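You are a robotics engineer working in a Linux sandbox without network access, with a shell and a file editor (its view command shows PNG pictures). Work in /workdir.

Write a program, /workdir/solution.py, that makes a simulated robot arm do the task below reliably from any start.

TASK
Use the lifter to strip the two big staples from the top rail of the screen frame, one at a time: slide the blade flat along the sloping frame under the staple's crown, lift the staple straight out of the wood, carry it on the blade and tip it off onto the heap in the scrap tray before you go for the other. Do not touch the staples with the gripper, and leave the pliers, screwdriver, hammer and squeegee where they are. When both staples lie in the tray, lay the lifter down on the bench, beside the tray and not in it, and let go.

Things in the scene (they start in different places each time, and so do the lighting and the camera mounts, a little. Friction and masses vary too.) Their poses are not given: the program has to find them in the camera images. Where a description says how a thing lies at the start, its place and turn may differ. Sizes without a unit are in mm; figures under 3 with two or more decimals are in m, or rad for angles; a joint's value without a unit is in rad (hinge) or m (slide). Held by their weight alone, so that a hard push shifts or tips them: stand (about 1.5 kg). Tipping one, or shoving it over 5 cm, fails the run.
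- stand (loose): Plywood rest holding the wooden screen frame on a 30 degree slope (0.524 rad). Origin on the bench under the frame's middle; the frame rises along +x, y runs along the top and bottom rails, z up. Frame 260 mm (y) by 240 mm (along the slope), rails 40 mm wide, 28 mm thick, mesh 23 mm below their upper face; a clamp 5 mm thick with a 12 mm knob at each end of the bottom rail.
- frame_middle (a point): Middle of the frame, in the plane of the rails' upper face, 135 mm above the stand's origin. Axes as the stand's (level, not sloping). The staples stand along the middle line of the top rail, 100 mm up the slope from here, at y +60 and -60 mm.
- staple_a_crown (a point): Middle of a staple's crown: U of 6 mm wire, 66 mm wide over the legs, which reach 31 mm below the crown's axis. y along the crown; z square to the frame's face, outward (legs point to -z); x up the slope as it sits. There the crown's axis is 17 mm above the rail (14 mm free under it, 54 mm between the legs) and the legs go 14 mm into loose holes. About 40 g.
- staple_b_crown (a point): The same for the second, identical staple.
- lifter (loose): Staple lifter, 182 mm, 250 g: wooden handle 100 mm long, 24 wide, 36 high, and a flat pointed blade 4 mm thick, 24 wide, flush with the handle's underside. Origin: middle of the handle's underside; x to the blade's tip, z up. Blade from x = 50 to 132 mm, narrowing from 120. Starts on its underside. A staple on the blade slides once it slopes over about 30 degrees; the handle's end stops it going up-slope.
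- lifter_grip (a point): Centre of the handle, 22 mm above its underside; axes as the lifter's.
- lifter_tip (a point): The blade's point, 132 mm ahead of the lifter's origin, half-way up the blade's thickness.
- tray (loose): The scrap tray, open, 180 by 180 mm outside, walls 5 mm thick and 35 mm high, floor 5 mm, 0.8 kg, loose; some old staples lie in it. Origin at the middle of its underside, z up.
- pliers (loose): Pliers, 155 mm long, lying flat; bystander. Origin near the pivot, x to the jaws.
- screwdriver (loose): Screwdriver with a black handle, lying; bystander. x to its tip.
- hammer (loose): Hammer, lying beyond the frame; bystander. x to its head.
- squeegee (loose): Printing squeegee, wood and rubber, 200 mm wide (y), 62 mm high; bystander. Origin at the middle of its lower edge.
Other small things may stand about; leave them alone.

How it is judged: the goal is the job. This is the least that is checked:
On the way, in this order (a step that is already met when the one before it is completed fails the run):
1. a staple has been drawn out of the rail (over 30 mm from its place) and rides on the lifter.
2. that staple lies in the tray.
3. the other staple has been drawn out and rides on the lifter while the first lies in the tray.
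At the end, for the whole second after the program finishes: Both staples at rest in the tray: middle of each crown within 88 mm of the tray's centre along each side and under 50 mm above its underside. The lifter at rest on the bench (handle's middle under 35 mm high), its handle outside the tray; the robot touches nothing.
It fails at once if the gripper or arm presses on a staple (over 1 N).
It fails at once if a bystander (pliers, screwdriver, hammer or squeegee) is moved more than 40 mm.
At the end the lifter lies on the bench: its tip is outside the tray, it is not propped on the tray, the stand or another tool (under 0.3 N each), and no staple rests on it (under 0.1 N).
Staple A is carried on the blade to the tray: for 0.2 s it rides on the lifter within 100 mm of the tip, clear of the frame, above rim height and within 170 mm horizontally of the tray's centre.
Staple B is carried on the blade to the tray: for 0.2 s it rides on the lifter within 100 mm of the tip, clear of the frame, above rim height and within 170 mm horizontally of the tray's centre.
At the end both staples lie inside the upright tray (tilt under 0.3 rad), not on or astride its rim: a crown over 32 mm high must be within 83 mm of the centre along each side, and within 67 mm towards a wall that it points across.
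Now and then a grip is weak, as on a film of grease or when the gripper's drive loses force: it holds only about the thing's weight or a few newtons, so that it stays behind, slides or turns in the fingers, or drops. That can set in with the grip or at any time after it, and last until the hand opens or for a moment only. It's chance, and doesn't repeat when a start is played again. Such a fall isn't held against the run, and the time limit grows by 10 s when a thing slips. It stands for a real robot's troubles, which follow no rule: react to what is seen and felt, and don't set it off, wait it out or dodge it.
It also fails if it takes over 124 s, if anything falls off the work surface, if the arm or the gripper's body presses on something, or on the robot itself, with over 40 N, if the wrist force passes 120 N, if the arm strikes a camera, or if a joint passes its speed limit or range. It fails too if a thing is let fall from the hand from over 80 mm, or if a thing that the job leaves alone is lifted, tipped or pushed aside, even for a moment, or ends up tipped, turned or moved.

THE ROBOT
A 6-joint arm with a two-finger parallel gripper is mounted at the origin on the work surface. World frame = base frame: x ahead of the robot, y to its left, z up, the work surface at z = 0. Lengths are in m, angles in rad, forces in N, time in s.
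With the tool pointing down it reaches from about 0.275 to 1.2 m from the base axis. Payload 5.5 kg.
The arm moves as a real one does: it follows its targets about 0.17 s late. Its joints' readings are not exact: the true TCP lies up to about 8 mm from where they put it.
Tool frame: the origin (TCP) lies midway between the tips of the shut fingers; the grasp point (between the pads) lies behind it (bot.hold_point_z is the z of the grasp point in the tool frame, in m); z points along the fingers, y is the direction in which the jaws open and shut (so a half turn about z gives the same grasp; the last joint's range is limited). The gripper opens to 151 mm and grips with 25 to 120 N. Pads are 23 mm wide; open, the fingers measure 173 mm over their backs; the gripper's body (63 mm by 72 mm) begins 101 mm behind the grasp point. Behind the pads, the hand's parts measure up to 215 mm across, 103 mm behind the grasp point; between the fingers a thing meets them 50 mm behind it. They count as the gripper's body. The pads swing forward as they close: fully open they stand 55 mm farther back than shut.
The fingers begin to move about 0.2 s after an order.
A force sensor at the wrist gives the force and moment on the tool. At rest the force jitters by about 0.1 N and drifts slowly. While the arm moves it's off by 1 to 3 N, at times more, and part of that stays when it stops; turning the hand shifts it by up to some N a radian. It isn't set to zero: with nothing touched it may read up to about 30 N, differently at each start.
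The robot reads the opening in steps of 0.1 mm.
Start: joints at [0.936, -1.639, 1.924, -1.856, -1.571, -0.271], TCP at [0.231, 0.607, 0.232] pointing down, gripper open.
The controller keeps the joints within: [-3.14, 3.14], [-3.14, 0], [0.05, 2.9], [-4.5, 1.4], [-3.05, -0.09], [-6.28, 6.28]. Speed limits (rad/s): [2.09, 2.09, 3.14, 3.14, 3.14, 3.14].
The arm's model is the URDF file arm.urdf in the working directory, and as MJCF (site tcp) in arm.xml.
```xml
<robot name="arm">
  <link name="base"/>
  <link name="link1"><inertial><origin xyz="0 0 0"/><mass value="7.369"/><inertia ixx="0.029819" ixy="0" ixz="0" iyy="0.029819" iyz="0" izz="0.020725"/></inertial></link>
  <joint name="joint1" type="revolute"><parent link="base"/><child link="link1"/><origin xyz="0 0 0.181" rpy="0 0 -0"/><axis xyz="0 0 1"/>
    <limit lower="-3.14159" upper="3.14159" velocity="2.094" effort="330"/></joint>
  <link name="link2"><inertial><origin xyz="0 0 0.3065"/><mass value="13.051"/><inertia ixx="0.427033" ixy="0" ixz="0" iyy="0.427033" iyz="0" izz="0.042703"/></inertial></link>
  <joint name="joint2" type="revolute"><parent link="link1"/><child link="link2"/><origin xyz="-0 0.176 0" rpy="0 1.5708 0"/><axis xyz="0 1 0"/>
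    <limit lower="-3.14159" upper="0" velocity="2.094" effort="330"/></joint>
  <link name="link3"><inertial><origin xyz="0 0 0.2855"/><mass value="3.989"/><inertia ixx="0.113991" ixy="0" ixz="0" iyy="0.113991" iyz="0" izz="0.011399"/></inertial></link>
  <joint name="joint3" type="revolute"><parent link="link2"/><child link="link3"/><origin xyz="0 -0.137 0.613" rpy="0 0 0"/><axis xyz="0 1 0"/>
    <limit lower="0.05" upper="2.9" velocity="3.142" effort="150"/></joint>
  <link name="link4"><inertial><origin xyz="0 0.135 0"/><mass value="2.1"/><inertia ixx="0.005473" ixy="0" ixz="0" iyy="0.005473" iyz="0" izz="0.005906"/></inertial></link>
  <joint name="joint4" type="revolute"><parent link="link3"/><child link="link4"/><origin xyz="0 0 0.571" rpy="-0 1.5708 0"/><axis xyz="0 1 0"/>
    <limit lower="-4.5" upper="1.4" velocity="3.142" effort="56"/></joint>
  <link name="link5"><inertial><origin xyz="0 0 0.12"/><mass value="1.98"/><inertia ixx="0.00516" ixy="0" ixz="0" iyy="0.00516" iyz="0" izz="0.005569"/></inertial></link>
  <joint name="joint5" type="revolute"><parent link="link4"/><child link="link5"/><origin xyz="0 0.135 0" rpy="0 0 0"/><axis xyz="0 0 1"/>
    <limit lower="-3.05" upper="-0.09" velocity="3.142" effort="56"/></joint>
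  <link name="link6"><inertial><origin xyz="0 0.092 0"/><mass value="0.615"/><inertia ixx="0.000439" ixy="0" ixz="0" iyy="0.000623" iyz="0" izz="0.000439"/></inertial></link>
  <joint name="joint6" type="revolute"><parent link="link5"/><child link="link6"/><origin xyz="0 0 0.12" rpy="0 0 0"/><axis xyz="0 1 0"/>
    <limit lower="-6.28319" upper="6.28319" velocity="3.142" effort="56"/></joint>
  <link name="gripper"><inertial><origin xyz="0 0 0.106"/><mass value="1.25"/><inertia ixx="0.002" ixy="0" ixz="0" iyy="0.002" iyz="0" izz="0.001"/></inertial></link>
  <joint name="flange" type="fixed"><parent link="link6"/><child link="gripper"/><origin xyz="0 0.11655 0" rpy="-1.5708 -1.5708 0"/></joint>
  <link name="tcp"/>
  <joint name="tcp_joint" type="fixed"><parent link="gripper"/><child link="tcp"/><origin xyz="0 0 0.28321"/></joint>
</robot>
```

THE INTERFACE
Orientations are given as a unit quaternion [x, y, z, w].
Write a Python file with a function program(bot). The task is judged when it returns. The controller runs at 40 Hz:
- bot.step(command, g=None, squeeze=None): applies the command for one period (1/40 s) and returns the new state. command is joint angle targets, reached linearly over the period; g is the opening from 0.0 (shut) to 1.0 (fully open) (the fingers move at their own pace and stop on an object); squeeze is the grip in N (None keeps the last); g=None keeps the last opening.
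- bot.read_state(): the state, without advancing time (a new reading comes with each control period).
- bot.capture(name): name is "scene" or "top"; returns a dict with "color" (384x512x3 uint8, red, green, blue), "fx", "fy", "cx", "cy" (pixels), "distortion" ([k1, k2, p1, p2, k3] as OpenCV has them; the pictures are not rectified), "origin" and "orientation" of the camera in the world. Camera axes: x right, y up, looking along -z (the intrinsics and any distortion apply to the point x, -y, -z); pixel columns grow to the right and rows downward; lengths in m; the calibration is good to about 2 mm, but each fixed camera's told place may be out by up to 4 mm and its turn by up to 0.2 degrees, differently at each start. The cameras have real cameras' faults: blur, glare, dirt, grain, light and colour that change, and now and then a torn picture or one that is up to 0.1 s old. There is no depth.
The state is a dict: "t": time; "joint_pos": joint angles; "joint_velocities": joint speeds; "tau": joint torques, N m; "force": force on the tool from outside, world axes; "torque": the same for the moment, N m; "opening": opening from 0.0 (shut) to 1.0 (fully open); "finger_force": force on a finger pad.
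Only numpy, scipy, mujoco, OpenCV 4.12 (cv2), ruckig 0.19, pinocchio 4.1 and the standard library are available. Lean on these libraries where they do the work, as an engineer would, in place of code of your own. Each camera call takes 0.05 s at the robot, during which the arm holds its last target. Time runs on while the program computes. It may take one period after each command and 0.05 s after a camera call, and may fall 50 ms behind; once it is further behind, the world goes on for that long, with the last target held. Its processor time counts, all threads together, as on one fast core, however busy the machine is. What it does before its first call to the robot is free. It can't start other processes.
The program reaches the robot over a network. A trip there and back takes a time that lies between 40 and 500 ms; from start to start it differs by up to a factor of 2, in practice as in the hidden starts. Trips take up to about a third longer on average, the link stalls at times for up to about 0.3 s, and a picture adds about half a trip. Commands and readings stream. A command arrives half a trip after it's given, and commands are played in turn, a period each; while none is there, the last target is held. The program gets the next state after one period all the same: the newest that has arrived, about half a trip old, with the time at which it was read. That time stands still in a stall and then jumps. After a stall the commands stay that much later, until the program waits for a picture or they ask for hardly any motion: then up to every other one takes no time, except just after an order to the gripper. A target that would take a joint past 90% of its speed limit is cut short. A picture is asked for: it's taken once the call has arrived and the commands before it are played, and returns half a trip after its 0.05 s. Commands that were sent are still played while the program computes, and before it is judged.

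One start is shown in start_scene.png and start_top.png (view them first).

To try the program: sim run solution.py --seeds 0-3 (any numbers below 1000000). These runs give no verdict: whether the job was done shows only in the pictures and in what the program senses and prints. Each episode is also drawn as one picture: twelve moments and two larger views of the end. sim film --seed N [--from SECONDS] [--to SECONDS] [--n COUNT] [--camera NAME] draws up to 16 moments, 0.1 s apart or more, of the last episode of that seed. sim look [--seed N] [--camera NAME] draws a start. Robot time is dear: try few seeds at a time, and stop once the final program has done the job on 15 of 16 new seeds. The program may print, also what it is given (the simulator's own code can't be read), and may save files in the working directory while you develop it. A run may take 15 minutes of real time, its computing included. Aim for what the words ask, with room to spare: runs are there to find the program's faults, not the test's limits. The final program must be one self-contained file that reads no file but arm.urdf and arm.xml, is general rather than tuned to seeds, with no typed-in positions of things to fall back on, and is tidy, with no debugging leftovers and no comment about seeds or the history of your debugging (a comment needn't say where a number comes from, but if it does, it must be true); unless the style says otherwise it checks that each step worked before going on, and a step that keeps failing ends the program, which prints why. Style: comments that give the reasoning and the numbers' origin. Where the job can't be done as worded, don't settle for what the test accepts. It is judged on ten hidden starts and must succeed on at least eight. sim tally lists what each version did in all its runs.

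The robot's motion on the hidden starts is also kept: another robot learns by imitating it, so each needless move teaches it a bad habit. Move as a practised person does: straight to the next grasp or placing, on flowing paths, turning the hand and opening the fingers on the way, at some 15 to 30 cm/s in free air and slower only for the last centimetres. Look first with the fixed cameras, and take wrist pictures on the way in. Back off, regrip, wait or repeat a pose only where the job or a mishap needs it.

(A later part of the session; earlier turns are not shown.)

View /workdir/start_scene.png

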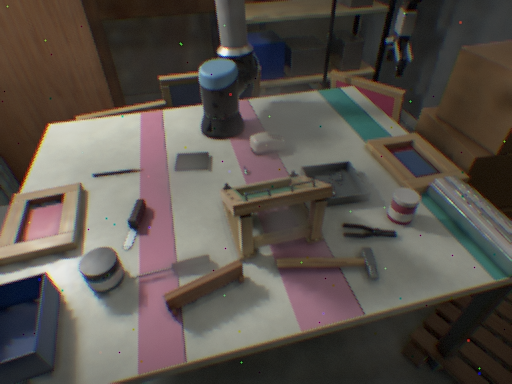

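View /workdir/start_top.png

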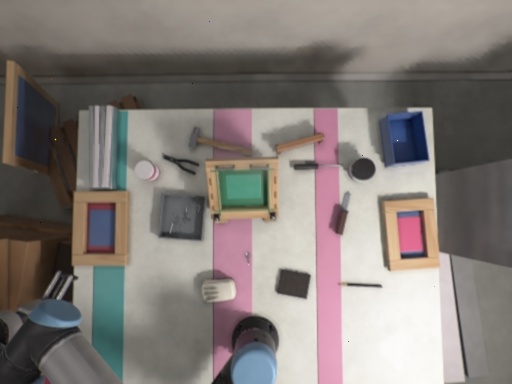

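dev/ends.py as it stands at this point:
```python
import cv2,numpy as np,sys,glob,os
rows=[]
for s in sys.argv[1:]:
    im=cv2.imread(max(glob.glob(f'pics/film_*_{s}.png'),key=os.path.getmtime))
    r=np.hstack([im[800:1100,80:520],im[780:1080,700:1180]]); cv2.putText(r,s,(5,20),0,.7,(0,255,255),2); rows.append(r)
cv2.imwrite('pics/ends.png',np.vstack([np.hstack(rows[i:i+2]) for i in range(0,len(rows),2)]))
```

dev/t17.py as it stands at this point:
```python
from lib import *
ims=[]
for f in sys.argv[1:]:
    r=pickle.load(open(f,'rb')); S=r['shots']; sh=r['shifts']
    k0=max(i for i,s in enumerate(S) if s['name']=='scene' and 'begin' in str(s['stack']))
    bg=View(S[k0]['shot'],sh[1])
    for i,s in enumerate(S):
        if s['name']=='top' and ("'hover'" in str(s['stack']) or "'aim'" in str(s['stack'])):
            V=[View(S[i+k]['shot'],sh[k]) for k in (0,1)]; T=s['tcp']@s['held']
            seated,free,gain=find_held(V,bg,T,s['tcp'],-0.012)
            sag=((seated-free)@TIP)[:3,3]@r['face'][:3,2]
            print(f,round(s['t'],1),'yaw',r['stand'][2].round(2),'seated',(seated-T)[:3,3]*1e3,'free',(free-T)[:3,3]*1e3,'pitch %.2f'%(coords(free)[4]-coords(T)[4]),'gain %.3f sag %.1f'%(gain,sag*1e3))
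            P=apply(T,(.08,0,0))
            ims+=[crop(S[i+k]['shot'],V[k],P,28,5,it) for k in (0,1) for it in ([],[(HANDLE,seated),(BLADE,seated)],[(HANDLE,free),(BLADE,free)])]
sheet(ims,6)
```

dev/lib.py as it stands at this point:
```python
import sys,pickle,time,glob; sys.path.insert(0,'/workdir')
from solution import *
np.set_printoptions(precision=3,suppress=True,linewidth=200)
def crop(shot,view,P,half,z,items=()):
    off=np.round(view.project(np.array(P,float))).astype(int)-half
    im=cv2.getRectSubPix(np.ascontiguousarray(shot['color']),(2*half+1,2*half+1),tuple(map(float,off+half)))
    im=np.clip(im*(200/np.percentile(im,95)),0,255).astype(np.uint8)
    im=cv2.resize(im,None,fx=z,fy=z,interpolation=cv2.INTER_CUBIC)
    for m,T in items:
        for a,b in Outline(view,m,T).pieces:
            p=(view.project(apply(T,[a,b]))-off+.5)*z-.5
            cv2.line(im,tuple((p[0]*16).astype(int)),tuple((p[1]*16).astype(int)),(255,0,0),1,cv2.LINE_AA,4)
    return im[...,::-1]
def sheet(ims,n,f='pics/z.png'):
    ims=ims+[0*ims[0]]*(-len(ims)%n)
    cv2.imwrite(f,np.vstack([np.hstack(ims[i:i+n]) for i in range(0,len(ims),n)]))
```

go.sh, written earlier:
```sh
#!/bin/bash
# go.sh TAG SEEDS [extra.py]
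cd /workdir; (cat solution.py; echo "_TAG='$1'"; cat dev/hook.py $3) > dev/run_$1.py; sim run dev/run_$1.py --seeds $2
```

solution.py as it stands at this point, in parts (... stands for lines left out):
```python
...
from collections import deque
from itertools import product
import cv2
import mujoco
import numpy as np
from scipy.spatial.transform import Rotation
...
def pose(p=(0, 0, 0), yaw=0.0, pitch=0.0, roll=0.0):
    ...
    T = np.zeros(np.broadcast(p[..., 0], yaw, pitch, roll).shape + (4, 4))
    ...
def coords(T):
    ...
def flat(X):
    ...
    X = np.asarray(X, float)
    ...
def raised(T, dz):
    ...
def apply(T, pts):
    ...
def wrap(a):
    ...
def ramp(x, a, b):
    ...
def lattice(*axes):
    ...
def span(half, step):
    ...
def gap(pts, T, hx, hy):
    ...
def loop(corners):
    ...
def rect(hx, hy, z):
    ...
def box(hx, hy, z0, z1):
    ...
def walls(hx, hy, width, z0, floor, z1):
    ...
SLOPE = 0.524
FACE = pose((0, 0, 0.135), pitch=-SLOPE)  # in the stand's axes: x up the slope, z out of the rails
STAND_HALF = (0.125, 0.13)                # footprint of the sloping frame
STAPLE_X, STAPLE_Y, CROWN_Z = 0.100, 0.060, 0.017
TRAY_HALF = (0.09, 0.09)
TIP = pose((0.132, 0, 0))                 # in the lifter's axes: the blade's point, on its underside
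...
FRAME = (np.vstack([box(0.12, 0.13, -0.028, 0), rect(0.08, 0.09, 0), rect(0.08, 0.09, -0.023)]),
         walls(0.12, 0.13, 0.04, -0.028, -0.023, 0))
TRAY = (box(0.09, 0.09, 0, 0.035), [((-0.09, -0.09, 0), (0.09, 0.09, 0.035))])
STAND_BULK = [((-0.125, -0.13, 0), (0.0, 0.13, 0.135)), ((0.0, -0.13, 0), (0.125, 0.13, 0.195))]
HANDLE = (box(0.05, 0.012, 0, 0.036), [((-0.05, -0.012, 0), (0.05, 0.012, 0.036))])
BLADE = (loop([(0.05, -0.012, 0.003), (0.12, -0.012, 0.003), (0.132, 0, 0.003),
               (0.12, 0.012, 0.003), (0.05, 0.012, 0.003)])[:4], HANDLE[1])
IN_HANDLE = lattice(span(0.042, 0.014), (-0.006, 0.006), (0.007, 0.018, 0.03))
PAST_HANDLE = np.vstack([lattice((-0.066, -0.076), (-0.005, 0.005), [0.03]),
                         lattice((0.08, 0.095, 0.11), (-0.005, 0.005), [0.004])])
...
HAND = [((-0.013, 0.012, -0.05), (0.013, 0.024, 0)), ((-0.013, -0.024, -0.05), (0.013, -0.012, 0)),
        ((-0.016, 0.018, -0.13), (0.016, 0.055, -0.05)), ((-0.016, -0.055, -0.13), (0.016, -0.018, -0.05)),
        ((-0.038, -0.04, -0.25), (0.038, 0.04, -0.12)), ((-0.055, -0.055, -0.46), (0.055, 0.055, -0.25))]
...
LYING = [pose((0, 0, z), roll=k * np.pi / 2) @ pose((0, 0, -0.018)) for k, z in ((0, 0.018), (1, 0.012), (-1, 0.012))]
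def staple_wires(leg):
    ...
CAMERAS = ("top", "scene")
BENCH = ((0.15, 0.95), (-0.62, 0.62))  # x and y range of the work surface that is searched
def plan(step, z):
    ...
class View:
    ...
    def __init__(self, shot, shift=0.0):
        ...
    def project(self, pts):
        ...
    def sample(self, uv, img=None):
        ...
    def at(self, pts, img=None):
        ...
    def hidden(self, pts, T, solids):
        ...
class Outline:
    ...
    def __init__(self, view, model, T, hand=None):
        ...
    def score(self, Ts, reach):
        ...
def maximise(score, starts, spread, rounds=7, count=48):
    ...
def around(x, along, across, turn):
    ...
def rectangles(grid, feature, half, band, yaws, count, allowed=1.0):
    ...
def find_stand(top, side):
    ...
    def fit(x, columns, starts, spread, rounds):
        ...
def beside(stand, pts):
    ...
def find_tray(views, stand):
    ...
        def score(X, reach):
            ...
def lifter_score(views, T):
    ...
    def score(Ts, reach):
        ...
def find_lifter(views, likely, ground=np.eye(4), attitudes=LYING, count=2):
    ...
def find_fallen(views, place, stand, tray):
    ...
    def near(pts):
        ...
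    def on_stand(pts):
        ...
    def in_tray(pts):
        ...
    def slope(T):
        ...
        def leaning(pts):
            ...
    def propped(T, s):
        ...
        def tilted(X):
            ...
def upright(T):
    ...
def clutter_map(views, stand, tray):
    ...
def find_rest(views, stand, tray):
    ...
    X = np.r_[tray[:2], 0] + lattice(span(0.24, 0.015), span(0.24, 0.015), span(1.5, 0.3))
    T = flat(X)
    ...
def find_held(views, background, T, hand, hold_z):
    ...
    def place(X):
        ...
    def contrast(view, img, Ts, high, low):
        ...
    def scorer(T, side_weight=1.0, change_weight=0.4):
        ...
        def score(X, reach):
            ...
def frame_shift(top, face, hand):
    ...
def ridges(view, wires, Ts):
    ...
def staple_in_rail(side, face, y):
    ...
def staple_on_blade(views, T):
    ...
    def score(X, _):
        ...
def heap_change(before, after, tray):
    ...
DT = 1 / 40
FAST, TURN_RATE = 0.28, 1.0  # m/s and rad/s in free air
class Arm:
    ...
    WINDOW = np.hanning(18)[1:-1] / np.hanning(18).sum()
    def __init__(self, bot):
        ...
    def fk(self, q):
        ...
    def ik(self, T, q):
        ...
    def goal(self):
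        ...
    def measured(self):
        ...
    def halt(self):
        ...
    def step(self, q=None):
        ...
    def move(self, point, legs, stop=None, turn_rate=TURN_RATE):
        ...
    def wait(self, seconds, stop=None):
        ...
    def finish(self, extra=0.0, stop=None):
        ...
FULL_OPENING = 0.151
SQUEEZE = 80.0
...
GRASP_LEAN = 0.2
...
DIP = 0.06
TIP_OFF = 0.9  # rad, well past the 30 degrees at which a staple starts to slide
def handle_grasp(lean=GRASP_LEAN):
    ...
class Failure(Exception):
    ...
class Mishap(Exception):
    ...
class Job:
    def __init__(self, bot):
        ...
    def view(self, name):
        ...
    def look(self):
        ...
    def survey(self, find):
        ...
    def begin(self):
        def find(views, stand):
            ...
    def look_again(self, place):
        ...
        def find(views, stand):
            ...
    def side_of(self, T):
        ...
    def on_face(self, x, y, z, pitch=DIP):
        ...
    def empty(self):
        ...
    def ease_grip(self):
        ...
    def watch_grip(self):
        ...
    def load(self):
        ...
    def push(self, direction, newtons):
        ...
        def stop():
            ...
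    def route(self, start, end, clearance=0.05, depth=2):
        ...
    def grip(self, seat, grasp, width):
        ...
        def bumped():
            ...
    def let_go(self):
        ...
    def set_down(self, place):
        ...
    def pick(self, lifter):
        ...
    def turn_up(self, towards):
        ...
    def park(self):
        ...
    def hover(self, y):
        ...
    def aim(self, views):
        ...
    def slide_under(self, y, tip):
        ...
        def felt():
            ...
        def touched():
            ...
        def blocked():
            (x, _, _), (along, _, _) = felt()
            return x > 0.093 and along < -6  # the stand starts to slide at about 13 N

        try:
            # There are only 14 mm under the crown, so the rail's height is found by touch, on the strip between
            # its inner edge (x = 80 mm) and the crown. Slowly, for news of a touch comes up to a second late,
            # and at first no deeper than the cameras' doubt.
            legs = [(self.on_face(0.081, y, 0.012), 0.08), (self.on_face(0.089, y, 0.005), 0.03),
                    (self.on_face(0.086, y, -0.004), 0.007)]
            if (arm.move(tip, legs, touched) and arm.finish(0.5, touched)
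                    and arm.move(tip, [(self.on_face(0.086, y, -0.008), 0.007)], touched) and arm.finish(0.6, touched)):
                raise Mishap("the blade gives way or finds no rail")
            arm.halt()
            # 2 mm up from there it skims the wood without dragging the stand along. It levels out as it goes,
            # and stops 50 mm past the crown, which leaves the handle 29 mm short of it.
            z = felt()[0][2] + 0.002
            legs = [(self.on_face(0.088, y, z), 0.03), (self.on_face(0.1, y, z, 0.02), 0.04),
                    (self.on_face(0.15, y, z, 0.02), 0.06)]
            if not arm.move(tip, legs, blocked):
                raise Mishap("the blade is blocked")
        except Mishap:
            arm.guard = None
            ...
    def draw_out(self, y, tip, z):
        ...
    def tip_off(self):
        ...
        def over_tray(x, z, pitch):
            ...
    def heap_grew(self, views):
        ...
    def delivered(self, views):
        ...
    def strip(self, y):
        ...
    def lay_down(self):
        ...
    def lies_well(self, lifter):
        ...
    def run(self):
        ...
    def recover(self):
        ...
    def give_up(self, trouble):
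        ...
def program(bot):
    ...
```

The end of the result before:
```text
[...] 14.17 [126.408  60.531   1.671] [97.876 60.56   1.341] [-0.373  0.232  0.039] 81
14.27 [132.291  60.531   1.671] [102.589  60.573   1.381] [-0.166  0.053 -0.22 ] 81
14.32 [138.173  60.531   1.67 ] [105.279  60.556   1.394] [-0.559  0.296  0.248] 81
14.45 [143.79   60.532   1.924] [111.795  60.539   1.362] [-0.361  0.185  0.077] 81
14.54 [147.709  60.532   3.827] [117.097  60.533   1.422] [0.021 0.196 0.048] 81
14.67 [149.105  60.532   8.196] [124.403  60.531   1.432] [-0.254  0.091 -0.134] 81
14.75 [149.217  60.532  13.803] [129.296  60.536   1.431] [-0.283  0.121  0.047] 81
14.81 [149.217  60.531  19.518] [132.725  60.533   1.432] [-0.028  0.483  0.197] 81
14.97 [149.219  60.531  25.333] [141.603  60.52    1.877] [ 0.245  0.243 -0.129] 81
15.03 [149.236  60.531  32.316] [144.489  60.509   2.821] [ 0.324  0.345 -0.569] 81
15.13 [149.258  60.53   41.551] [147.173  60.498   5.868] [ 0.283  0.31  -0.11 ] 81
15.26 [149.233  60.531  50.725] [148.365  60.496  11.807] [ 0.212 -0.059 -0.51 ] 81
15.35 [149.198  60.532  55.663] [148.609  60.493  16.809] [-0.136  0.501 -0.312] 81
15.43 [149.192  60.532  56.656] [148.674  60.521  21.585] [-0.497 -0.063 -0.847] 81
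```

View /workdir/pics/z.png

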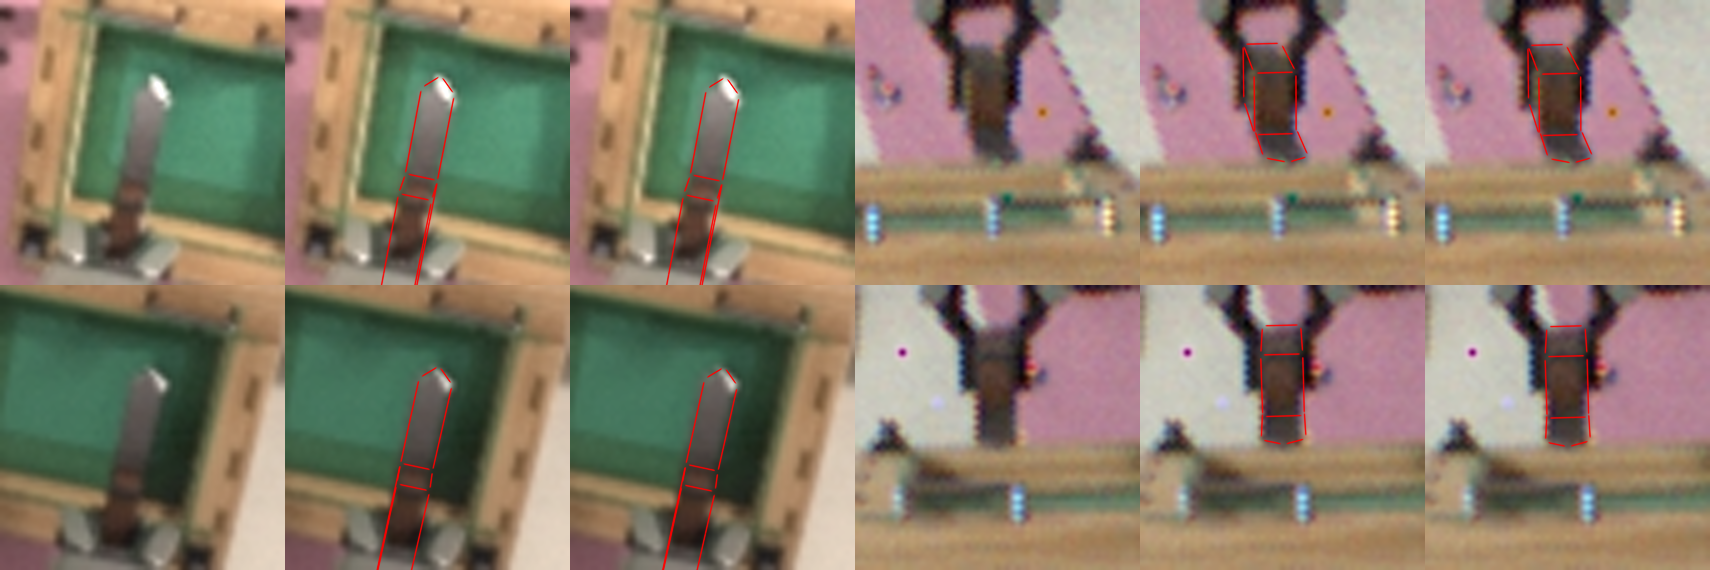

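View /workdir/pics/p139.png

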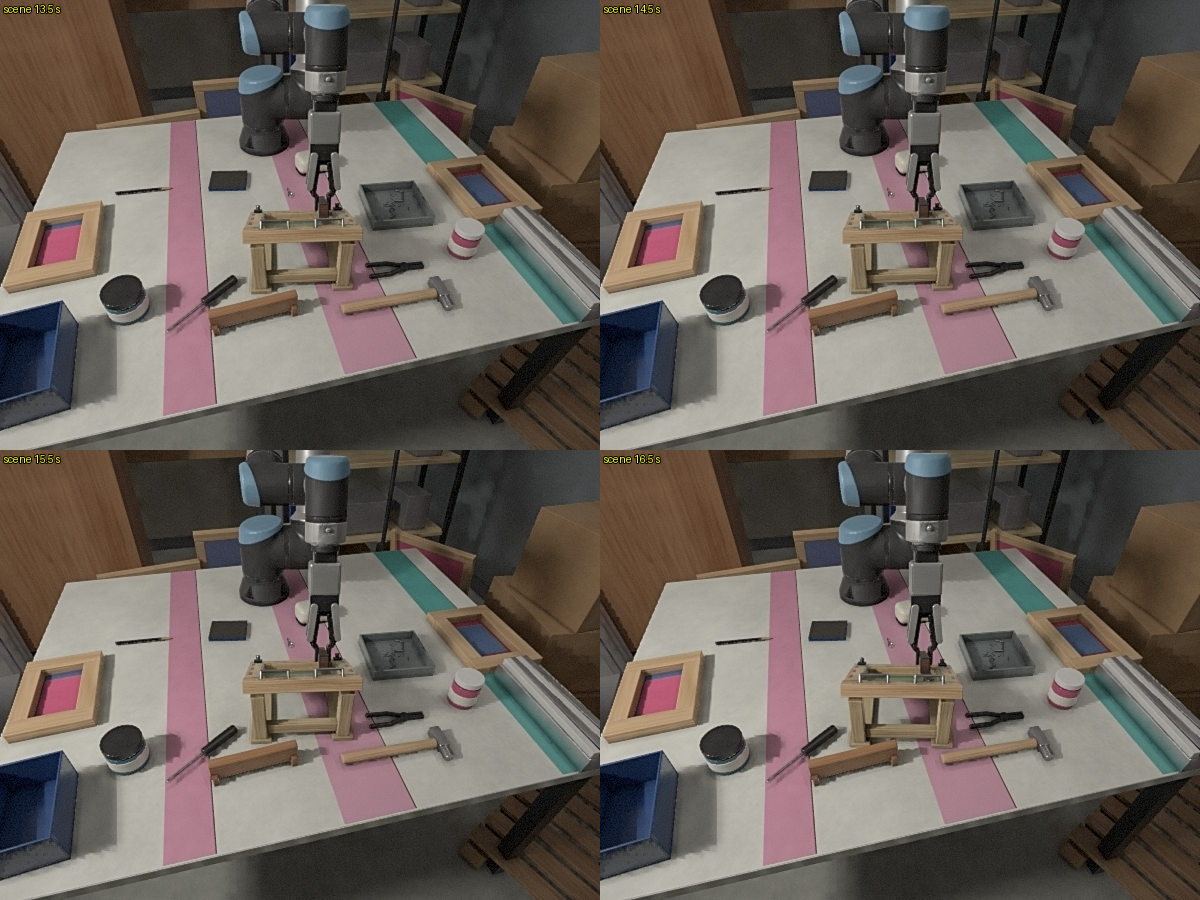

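```bash
cd /workdir && python - <<'E'
import pickle,glob,numpy as np
z=[]
for f in sorted(glob.glob('data/[bcm]_*.pkl')):
    r=pickle.load(open(f,'rb'))
    z+=[(f[5:-4],round(1e3*float(m['z']),1)) for m in r['marks'] if 'z' in m and np.ndim(m['z'])==0]
print(z); print(set(m['tag'] for m in r['marks']))
E
grep -n "mark(" dev/with_marks.py | head -20
```

```text
[]
{'aim', 'lifted', 'heap', 'touch', 'survey'}
685:            self.mark("survey", score=score, **scores, stand=stand, L=coords(result[-1] if type(result) is tuple else result))
911:            self.mark("aim", d=(seated - hand @ self.held)[:2, 3], gain=gain, sag=sag, shift=frame_shift(views[0], self.face, hand))
953:            self.mark("touch", h=z - 0.002)
974:        self.mark("lifted", left=left)
979:            self.mark("riding", riding=riding)
999:        self.mark("heap", change=heap_change(self.heap, views, self.tray))
1082:    def mark(self, *a, **k):
```

```bash
cd /workdir && python - <<'E'
import pickle,glob,numpy as np
for f in sorted(glob.glob('data/[bcm]_*.pkl')):
    r=pickle.load(open(f,'rb'))
    print(f[5:-4],[round(1e3*float(m['h']),1) for m in r['marks'] if 'h' in m],[np.round(1e3*m['shift'][:2],0).tolist() for m in r['marks'] if 'shift' in m])
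E
```

```text
b_487210 [0.8, -0.0] [[0.0, 0.0], [0.0, 0.0]]
b_497972 [0.7, -0.4] [[0.0, 0.0], [0.0, 0.0]]
b_520869 [1.2, -0.5] [[0.0, 0.0], [0.0, 0.0]]
b_526877 [-2.1, -1.6] [[0.0, 0.0], [0.0, 0.0]]
c_495193 [-0.0, -0.4] [[0.0, 0.0], [0.0, 0.0]]
c_501249 [] []
c_508973 [0.8, 0.3] [[0.0, 0.0], [0.0, 0.0]]
c_509514 [1.2, -0.2] [[0.0, 0.0], [0.0, 0.0]]
c_520321 [1.9, -1.5] [[0.0, 0.0], [0.0, 0.0]]
c_521450 [-1.1, -1.4] [[0.0, 0.0], [0.0, 0.0]]
c_523189 [0.7, -1.5] [[0.0, 0.0], [0.0, 0.0]]
c_528035 [1.2, -0.0] [[0.0, 0.0], [0.0, 0.0]]
m_495193 [-4.7, 0.7, 0.3] [[0.0, 0.0], [0.0, 0.0], [0.0, 0.0]]
m_501249 [-0.4, 1.1] [[0.0, 0.0], [0.0, 0.0], [0.0, 0.0], [0.0, 0.0]]
m_509514 [1.0, -0.9] [[0.0, 0.0], [0.0, 0.0], [0.0, 0.0], [0.0, 0.0]]
m_520321 [2.9, 2.0] [[0.0, 0.0], [0.0, 0.0], [0.0, 0.0]]
m_523189 [0.5, -0.4] [[0.0, 0.0], [0.0, 0.0], [0.0, 0.0], [0.0, 0.0]]
```

```bash
cd /workdir && python - <<'E'
s=open('solution.py').read()
def r(a,b):
    global s
    assert s.count(a)==1,a
    s=s.replace(a,b)
r('''            z = felt()[0][2] + 0.002
            legs = [(self.on_face(0.088, y, z), 0.03), (self.on_face(0.1, y, z, 0.02), 0.04),
                    (self.on_face(0.15, y, z, 0.02), 0.06)]
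''','''            z = felt()[0][2] + 0.002
            # The rail is normally felt within 3 mm of where it is seen. Deeper than that it may not be the
            # rail's top, so go slowly enough to notice a block before the stand is pushed far.
            pace = 1.0 if z > -0.0015 else 0.25
            legs = [(self.on_face(0.088, y, z), 0.03), (self.on_face(0.1, y, z, 0.02), 0.04 * pace),
                    (self.on_face(0.15, y, z, 0.02), 0.06 * pace)]
''')
open('solution.py','w').write(s)
E
awk 'length>120{print NR": "length}' solution.py; sim run solution.py --seeds 150-155 | grep -v -E "drawn|printed"; sim tally | tail -1; python dev/ends.py 150 151 152 153 154 155
```

View /workdir/pics/ends.png

```text
seed 150: ran (39.06 s, 1.03 s of it while the program computed)
  peaks (forces smoothed over 0.04 s; joint_speed as a share of its limit): {'wrist_N': 16.87, 'joint_speed': 0.45}
    Both staples are in the tray and the lifter lies beside it.
seed 151: ran (48.09 s, 1.04 s of it while the program computed)
  peaks (forces smoothed over 0.04 s; joint_speed as a share of its limit): {'wrist_N': 68.71, 'joint_speed': 0.52}
    Both staples are in the tray and the lifter lies beside it.
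seed 152: ran (38.53 s, 0.97 s of it while the program computed)
  peaks (forces smoothed over 0.04 s; joint_speed as a share of its limit): {'wrist_N': 22.27, 'joint_speed': 0.37}
    Both staples are in the tray and the lifter lies beside it.
seed 153: ran (61.65 s, 3.16 s of it while the program computed)
  peaks (forces smoothed over 0.04 s; joint_speed as a share of its limit): {'wrist_N': 59.42, 'joint_speed': 0.37}
    13.7 s: the lifter bumped into something
    Both staples are in the tray and the lifter lies beside it.
seed 154: ran (52.43 s, 3.16 s of it while the program computed)
  peaks (forces smoothed over 0.04 s; joint_speed as a share of its limit): {'wrist_N': 17.53, 'joint_speed': 0.38}
    8.4 s: the lifter left the fingers
    Both staples are in the tray and the lifter lies beside it.
seed 155: ran (35.73 s, 0.92 s of it while the program computed)
  peaks (forces smoothed over 0.04 s; joint_speed as a share of its limit): {'wrist_N': 19.21, 'joint_speed': 0.4}
    Both staples are in the tray and the lifter lies beside it.
6 run
version 19, solution.py as it stands: 6 runs, on seeds 150-155; peak wrist force 69 N, highest fall 30 mm, largest shift of a thing to be left alone 6 mm
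```

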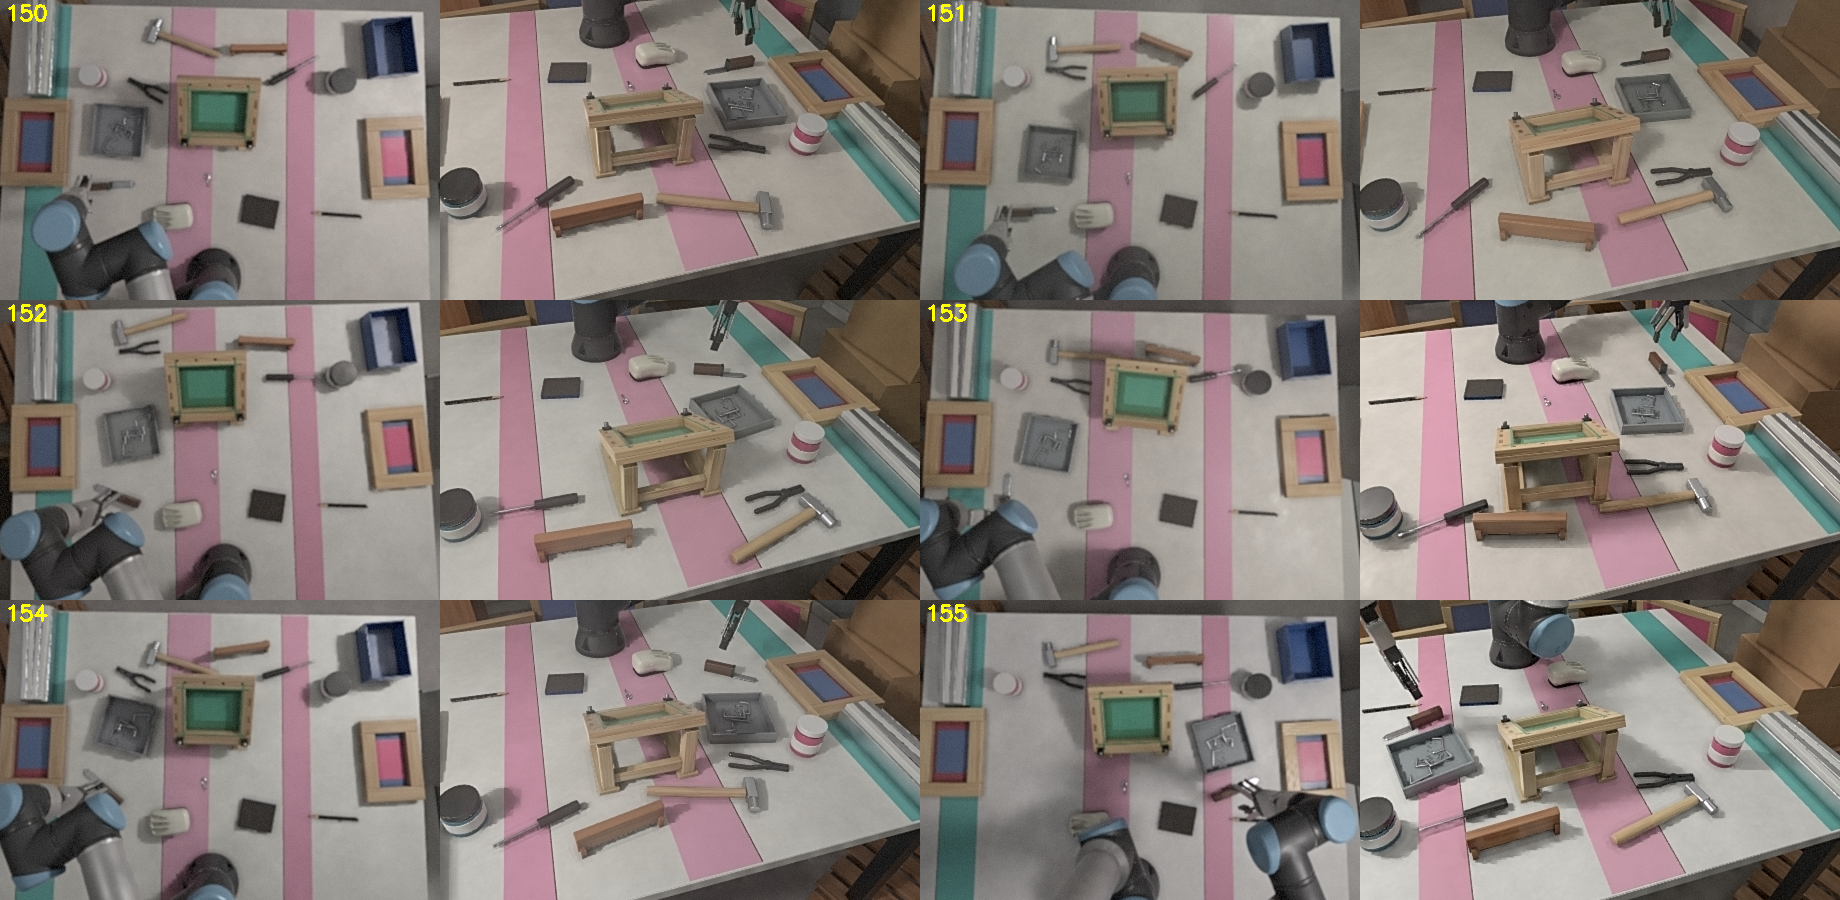

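```bash
cd /workdir && python - <<'E'
import subprocess,cv2,numpy as np
def fr(s,a,b,c):
    p=subprocess.check_output(f'sim film --seed {s} --from {a} --to {b} --n 2 --camera {c}',shell=True,text=True).split()[-1]
    im=cv2.imread(p); return im[:,:600],im[:,600:]
rows=[]
for s,ts,box in ((151,[(9.5,11),(13,14.5),(16,29)],(260,150)),(153,[(9.5,11),(12,13),(13.5,14)],(255,165))):
    ims=[]
    for a,b in ts:
        for t,im in zip((a,b),fr(s,a,b,'scene')):
            x,y=box; o=cv2.resize(im[y:y+100,x:x+110],None,fx=2.8,fy=2.8,interpolation=cv2.INTER_CUBIC); cv2.putText(o,f'{s} {t}',(5,20),0,.6,(0,255,255),2); ims.append(o)
    rows.append(np.hstack(ims))
cv2.imwrite('pics/p139.png',np.vstack(rows))
E
dev/go.sh i 151,153 dev/stop.py | grep -v drawn; python dev/t17.py data/i_*.pkl
```

View /workdir/pics/p139.png

View /workdir/pics/z.png

```text
seed 151: ran (48.13 s, 0.91 s of it while the program computed)
  peaks (forces smoothed over 0.04 s; joint_speed as a share of its limit): {'wrist_N': 68.7, 'joint_speed': 0.52}
  printed:
    Both staples are in the tray and the lifter lies beside it.
    peaks [(6.1, 96), (6.7, 27), (6.7, 27), (6.7, 27), (6.7, 27)]
    /workdir/data/i_528359.pkl
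seed 153: ran (41.02 s, 0.92 s of it while the program computed)
  peaks (forces smoothed over 0.04 s; joint_speed as a share of its limit): {'wrist_N': 18.11, 'joint_speed': 0.37}
  printed:
    Both staples are in the tray and the lifter lies beside it.
    peaks [(7.3, 31)]
    /workdir/data/i_512223.pkl
2 run
data/i_512223.pkl 10.0 yaw -0.09 seated [-5.39  -0.447  0.   ] free [-0.104 -0.969 -4.96 ] pitch -0.06 gain 0.028 sag -1.5
data/i_512223.pkl 22.8 yaw -0.09 seated [-2.966  0.836  0.   ] free [-1.837  0.083 -1.385] pitch -0.05 gain -0.001 sag -4.3
data/i_528359.pkl 9.1 yaw 0.06 seated [ 6.012 -1.144  0.   ] free [-9.434 -1.233  2.652] pitch 0.11 gain 0.078 sag 4.8
data/i_528359.pkl 25.9 yaw 0.06 seated [7.201 3.134 0.   ] free [-6.19   2.709 -4.191] pitch 0.04 gain 0.019 sag 2.3
```

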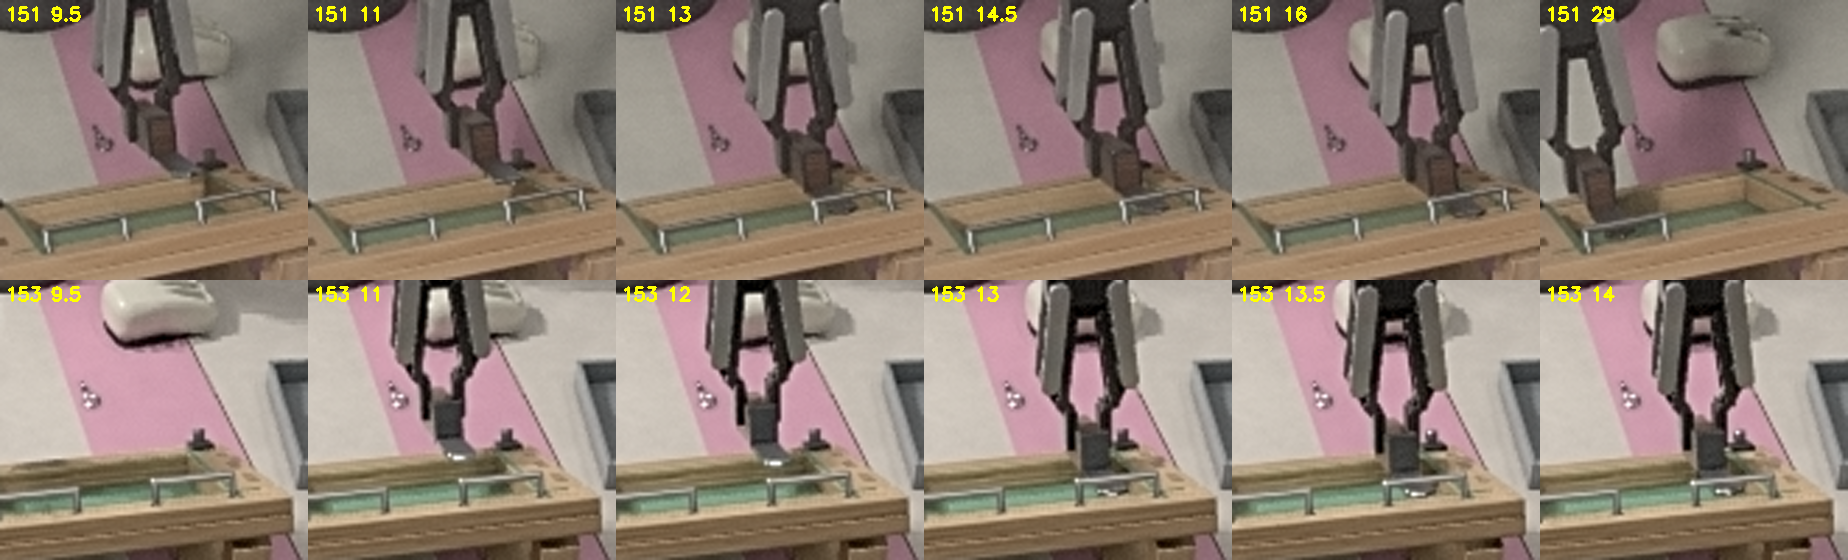

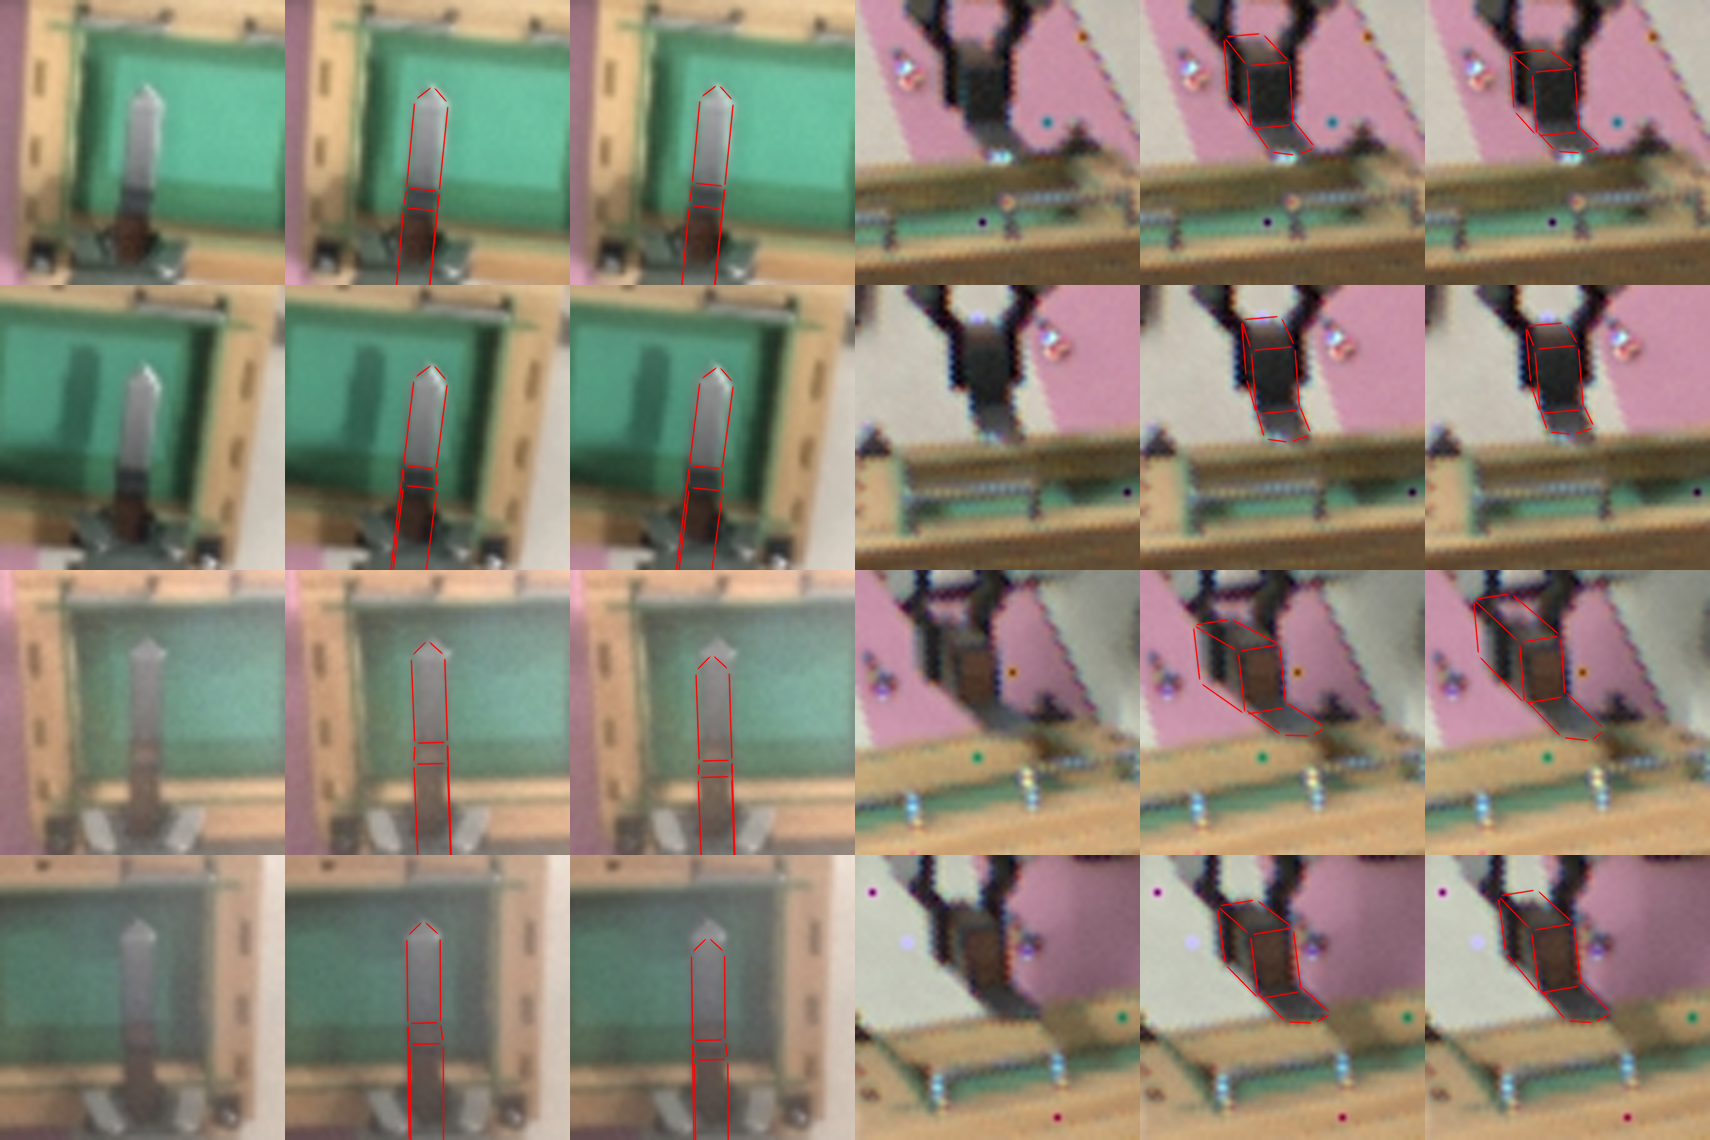

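```bash
cd /workdir && cat > dev/t21.py <<'E'
from lib import *
class B:
    def read_state(s): return dict(joint_pos=np.zeros(6))
arm=Arm(B())
r=pickle.load(open(sys.argv[1],'rb')); L=r['log']; S=r['shots']; inv=np.linalg.inv(r['home']); F0=L[0]['force']
print(coords(r['home']),r['shifts'])
for l in L:
    if 5.2<l['t']<7.1: print(round(l['t'],2),(inv@arm.fk(l['joint_pos']))[:3,3]*1e3,inv[:3,:3]@(l['force']-F0),inv[:3,:3]@(l['torque']-L[0]['torque']),round(l['opening']*151,1),round(l['finger_force']))
V=[View(S[k]['shot'],r['shifts'][k]) for k in (0,1)]; T=r['home']
sheet([crop(S[k]['shot'],V[k],apply(T,(.04,0,0)),34,6,it) for k in (0,1) for it in ([],[(HANDLE,T),(BLADE,T)])],4)
E
python dev/t21.py data/i_528359.pkl | uniq
```

View /workdir/pics/z.png

```text
[ 0.465 -0.254  0.     0.008  0.     0.   ] [array([0.08 , 0.289]), array([0.283, 0.453])]
5.21 [-10.327  79.569 175.803] [ 0.121 -0.339  1.481] [-0.056 -0.561 -0.005] 59.0 0
5.23 [ -8.904  74.351 173.897] [-0.388 -0.55   0.713] [-0.059 -0.555 -0.004] 59.0 0
5.26 [ -7.526  69.297 171.503] [-0.063 -0.009  1.138] [-0.065 -0.559  0.001] 59.0 0
5.32 [ -4.5    58.128 163.988] [0.285 0.067 1.883] [-0.057 -0.56  -0.015] 59.0 0
5.34 [ -3.285  53.577 160.017] [ 0.31  -0.968  1.675] [-0.032 -0.581 -0.001] 59.0 0
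5.37 [ -2.107  49.142 155.686] [-0.278 -0.334  1.166] [-0.04  -0.59  -0.014] 59.0 0
5.39 [ -0.966  44.803 151.057] [ 0.007 -0.702  0.915] [-0.037 -0.581 -0.024] 59.0 0
5.42 [  0.148  40.543 146.203] [-0.453 -0.98   1.156] [-0.027 -0.605 -0.006] 59.0 0
5.44 [  1.239  36.358 141.183] [-0.245 -0.935  1.127] [-0.049 -0.593 -0.014] 59.0 0
5.47 [  2.301  32.258 136.04 ] [ 0.393 -0.822  1.047] [-0.065 -0.632 -0.005] 59.0 0
5.49 [  3.333  28.268 130.824] [ 0.732 -0.592 -0.276] [-0.08  -0.618 -0.007] 59.0 0
5.52 [  4.321  24.423 125.575] [ 0.434 -0.12   0.218] [-0.113 -0.652 -0.005] 59.0 0
5.54 [  5.246  20.777 120.314] [ 0.173 -0.704  0.182] [-0.157 -0.658  0.003] 59.0 0
5.57 [  6.098  17.379 115.079] [-0.03  -0.865  0.192] [-0.176 -0.686  0.011] 59.0 0
5.59 [  6.868  14.271 109.9  ] [ 0.186 -1.25   0.464] [-0.194 -0.687  0.002] 59.0 0
5.61 [  7.331  12.386 106.485] [ 0.356 -0.493  0.298] [-0.204 -0.683  0.022] 59.0 0
5.63 [  7.945   9.853 101.433] [ 0.527 -1.344 -0.279] [-0.204 -0.68   0.021] 59.0 0
5.66 [ 8.462  7.686 96.479] [ 0.7   -0.983 -0.437] [-0.227 -0.685  0.016] 59.0 0
5.69 [ 8.997  5.369 90.017] [ 0.38  -1.1   -0.359] [-0.208 -0.678  0.018] 59.0 0
5.72 [ 9.254  4.066 85.234] [ 0.21  -0.753 -0.639] [-0.169 -0.666  0.004] 59.0 0
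5.73 [ 9.439  3.313 82.154] [ 0.669 -0.964 -0.103] [-0.173 -0.673  0.003] 59.0 0
5.75 [ 9.599  2.678 79.109] [ 0.658 -0.526  0.316] [-0.156 -0.685  0.015] 59.0 0
5.78 [ 9.786  1.915 74.605] [ 1.086 -0.646  0.372] [-0.128 -0.667 -0.009] 59.0 0
5.83 [10.037  0.814 64.367] [ 0.295 -0.149  0.029] [-0.077 -0.663 -0.013] 59.0 0
5.86 [10.084  0.546 60.127] [ 0.562 -0.28   0.483] [-0.083 -0.664 -0.015] 59.0 0
5.89 [10.109  0.307 54.673] [-0.258  0.502  0.43 ] [-0.059 -0.67  -0.022] 59.0 0
5.92 [10.104  0.201 50.76 ] [ 0.275  0.185 -0.042] [-0.049 -0.651 -0.009] 59.0 0
5.94 [10.09   0.133 47.038] [-0.361 -0.3    0.265] [-0.05  -0.667 -0.009] 59.0 0
5.97 [10.061  0.097 43.521] [-0.089 -0.24  -0.216] [-0.04  -0.656 -0.014] 59.0 0
5.99 [10.033  0.079 40.228] [ 0.05  -0.084 -0.38 ] [-0.035 -0.652 -0.025] 59.0 0
6.01 [10.024  0.064 38.169] [ 0.162  0.114 -0.28 ] [-0.033 -0.663 -0.025] 59.0 0
6.03 [10.123 -0.245 35.482] [-9.543  2.584 58.244] [-1.732  7.351 -0.326] 59.1 32
6.06 [10.573 -1.864 34.117] [-27.218  -5.034  91.992] [-4.834 16.597 -0.506] 59.1 46
6.09 [11.311 -3.902 32.542] [ 2.077 -3.734  8.048] [-0.754 -0.597  0.144] 59.1 0
6.12 [11.402 -2.578 29.472] [ 0.469  0.353 -0.431] [ 0.081 -0.773 -0.035] 59.0 0
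6.14 [10.902 -1.318 26.433] [-0.598  0.775 -2.245] [ 0.17  -0.605 -0.062] 59.0 0
6.17 [10.492 -0.733 23.96 ] [ 0.737 -2.808 -1.052] [-0.552 -0.69   0.085] 59.0 0
6.19 [10.227 -0.352 21.881] [ 0.096 -1.471 -0.285] [-0.721 -0.54   0.1  ] 59.0 1
6.22 [10.092 -0.222 20.172] [ 0.136 -1.163  0.079] [-0.607 -0.587  0.085] 59.0 1
6.24 [10.034 -0.176 18.743] [ 0.206 -1.108  0.494] [-0.6   -0.58   0.081] 59.0 1
6.26 [10.015 -0.161 17.921] [ 0.357 -1.077  0.515] [-0.493 -0.596  0.052] 59.0 1
6.28 [ 9.999 -0.15  16.863] [ 0.028 -1.746  0.666] [-0.617 -0.57   0.062] 59.0 1
6.31 [ 9.993 -0.152 15.997] [ 0.038 -1.88   0.674] [-0.655 -0.577  0.07 ] 59.0 1
6.35 [ 9.997 -0.161 14.925] [ 0.217 -1.885  0.988] [-0.633 -0.56   0.083] 59.0 1
6.38 [10.004 -0.167 14.469] [-0.171 -1.723  0.979] [-0.629 -0.555  0.077] 59.0 1
6.38 [10.007 -0.17  14.342] [ 0.061 -1.667  1.026] [-0.611 -0.56   0.07 ] 59.0 1
6.39 [10.01  -0.169 14.227] [ 0.05  -1.69   0.941] [-0.605 -0.573  0.081] 59.0 1
6.42 [10.021 -0.177 13.939] [-0.021 -1.745  1.033] [-0.593 -0.554  0.073] 59.0 1
6.44 [10.032 -0.183 13.725] [ 0.113 -1.706  1.085] [-0.578 -0.549  0.066] 59.0 1
6.47 [10.04  -0.187 13.566] [ 0.089 -1.634  1.04 ] [-0.575 -0.544  0.057] 59.0 1
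6.49 [10.049 -0.189 13.447] [-0.063 -1.438  0.891] [-0.531 -0.532  0.062] 59.0 1
6.54 [10.102 -0.255 13.335] [-0.113 -2.611  0.876] [-0.716 -0.516  0.1  ] 52.7 1
6.57 [10.101 -0.24  13.281] [-0.162 -2.262  0.985] [-0.635 -0.531  0.088] 48.7 1
6.58 [10.101 -0.231 13.252] [-0.116 -2.33   0.917] [-0.623 -0.539  0.079] 46.1 0
6.61 [10.098 -0.224 13.218] [-0.02  -2.142  1.123] [-0.608 -0.53   0.09 ] 42.0 0
6.63 [10.098 -0.222 13.194] [-0.046 -2.219  1.001] [-0.606 -0.531  0.082] 38.0 1
6.67 [10.096 -0.219 13.172] [-0.092 -2.049  1.012] [-0.576 -0.533  0.076] 32.7 1
6.69 [10.1   -0.221 13.163] [ 0.021 -1.968  1.176] [-0.578 -0.543  0.091] 28.6 1
6.72 [10.121 -0.228 13.178] [-1.771 -0.08  24.622] [ 0.048  2.046 -0.364] 23.8 29
6.73 [10.186 -0.33  13.285] [-4.123  0.59  26.212] [ 0.579  3.001 -0.459] 22.9 45
6.83 [10.528 -0.753 13.795] [-1.685  0.233 14.903] [ 0.132  1.324 -0.166] 21.2 78
6.84 [10.528 -0.753 13.794] [-1.868  0.035 14.849] [ 0.13   1.313 -0.157] 21.2 78
6.87 [10.527 -0.749 13.793] [-1.848  0.194 14.794] [ 0.129  1.31  -0.166] 21.2 78
6.89 [10.53  -0.753 13.796] [-1.816  0.1   14.84 ] [ 0.142  1.32  -0.181] 21.2 78
6.94 [10.528 -0.752 13.794] [-1.701  0.118 14.802] [ 0.131  1.311 -0.171] 21.2 78
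6.97 [10.528 -0.752 13.795] [-1.732  0.076 14.816] [ 0.15   1.299 -0.15 ] 21.2 78
6.97 [10.529 -0.752 13.795] [-1.807  0.148 14.87 ] [ 0.114  1.307 -0.163] 21.2 78
7.0 [10.531 -0.753 13.797] [-1.729  0.077 14.906] [ 0.13   1.305 -0.172] 21.2 78
7.03 [10.528 -0.754 13.795] [-1.636  0.115 14.757] [ 0.13   1.303 -0.172] 21.2 78
7.08 [10.528 -0.752 13.795] [-1.757  0.131 14.84 ] [ 0.118  1.312 -0.167] 21.2 78
```

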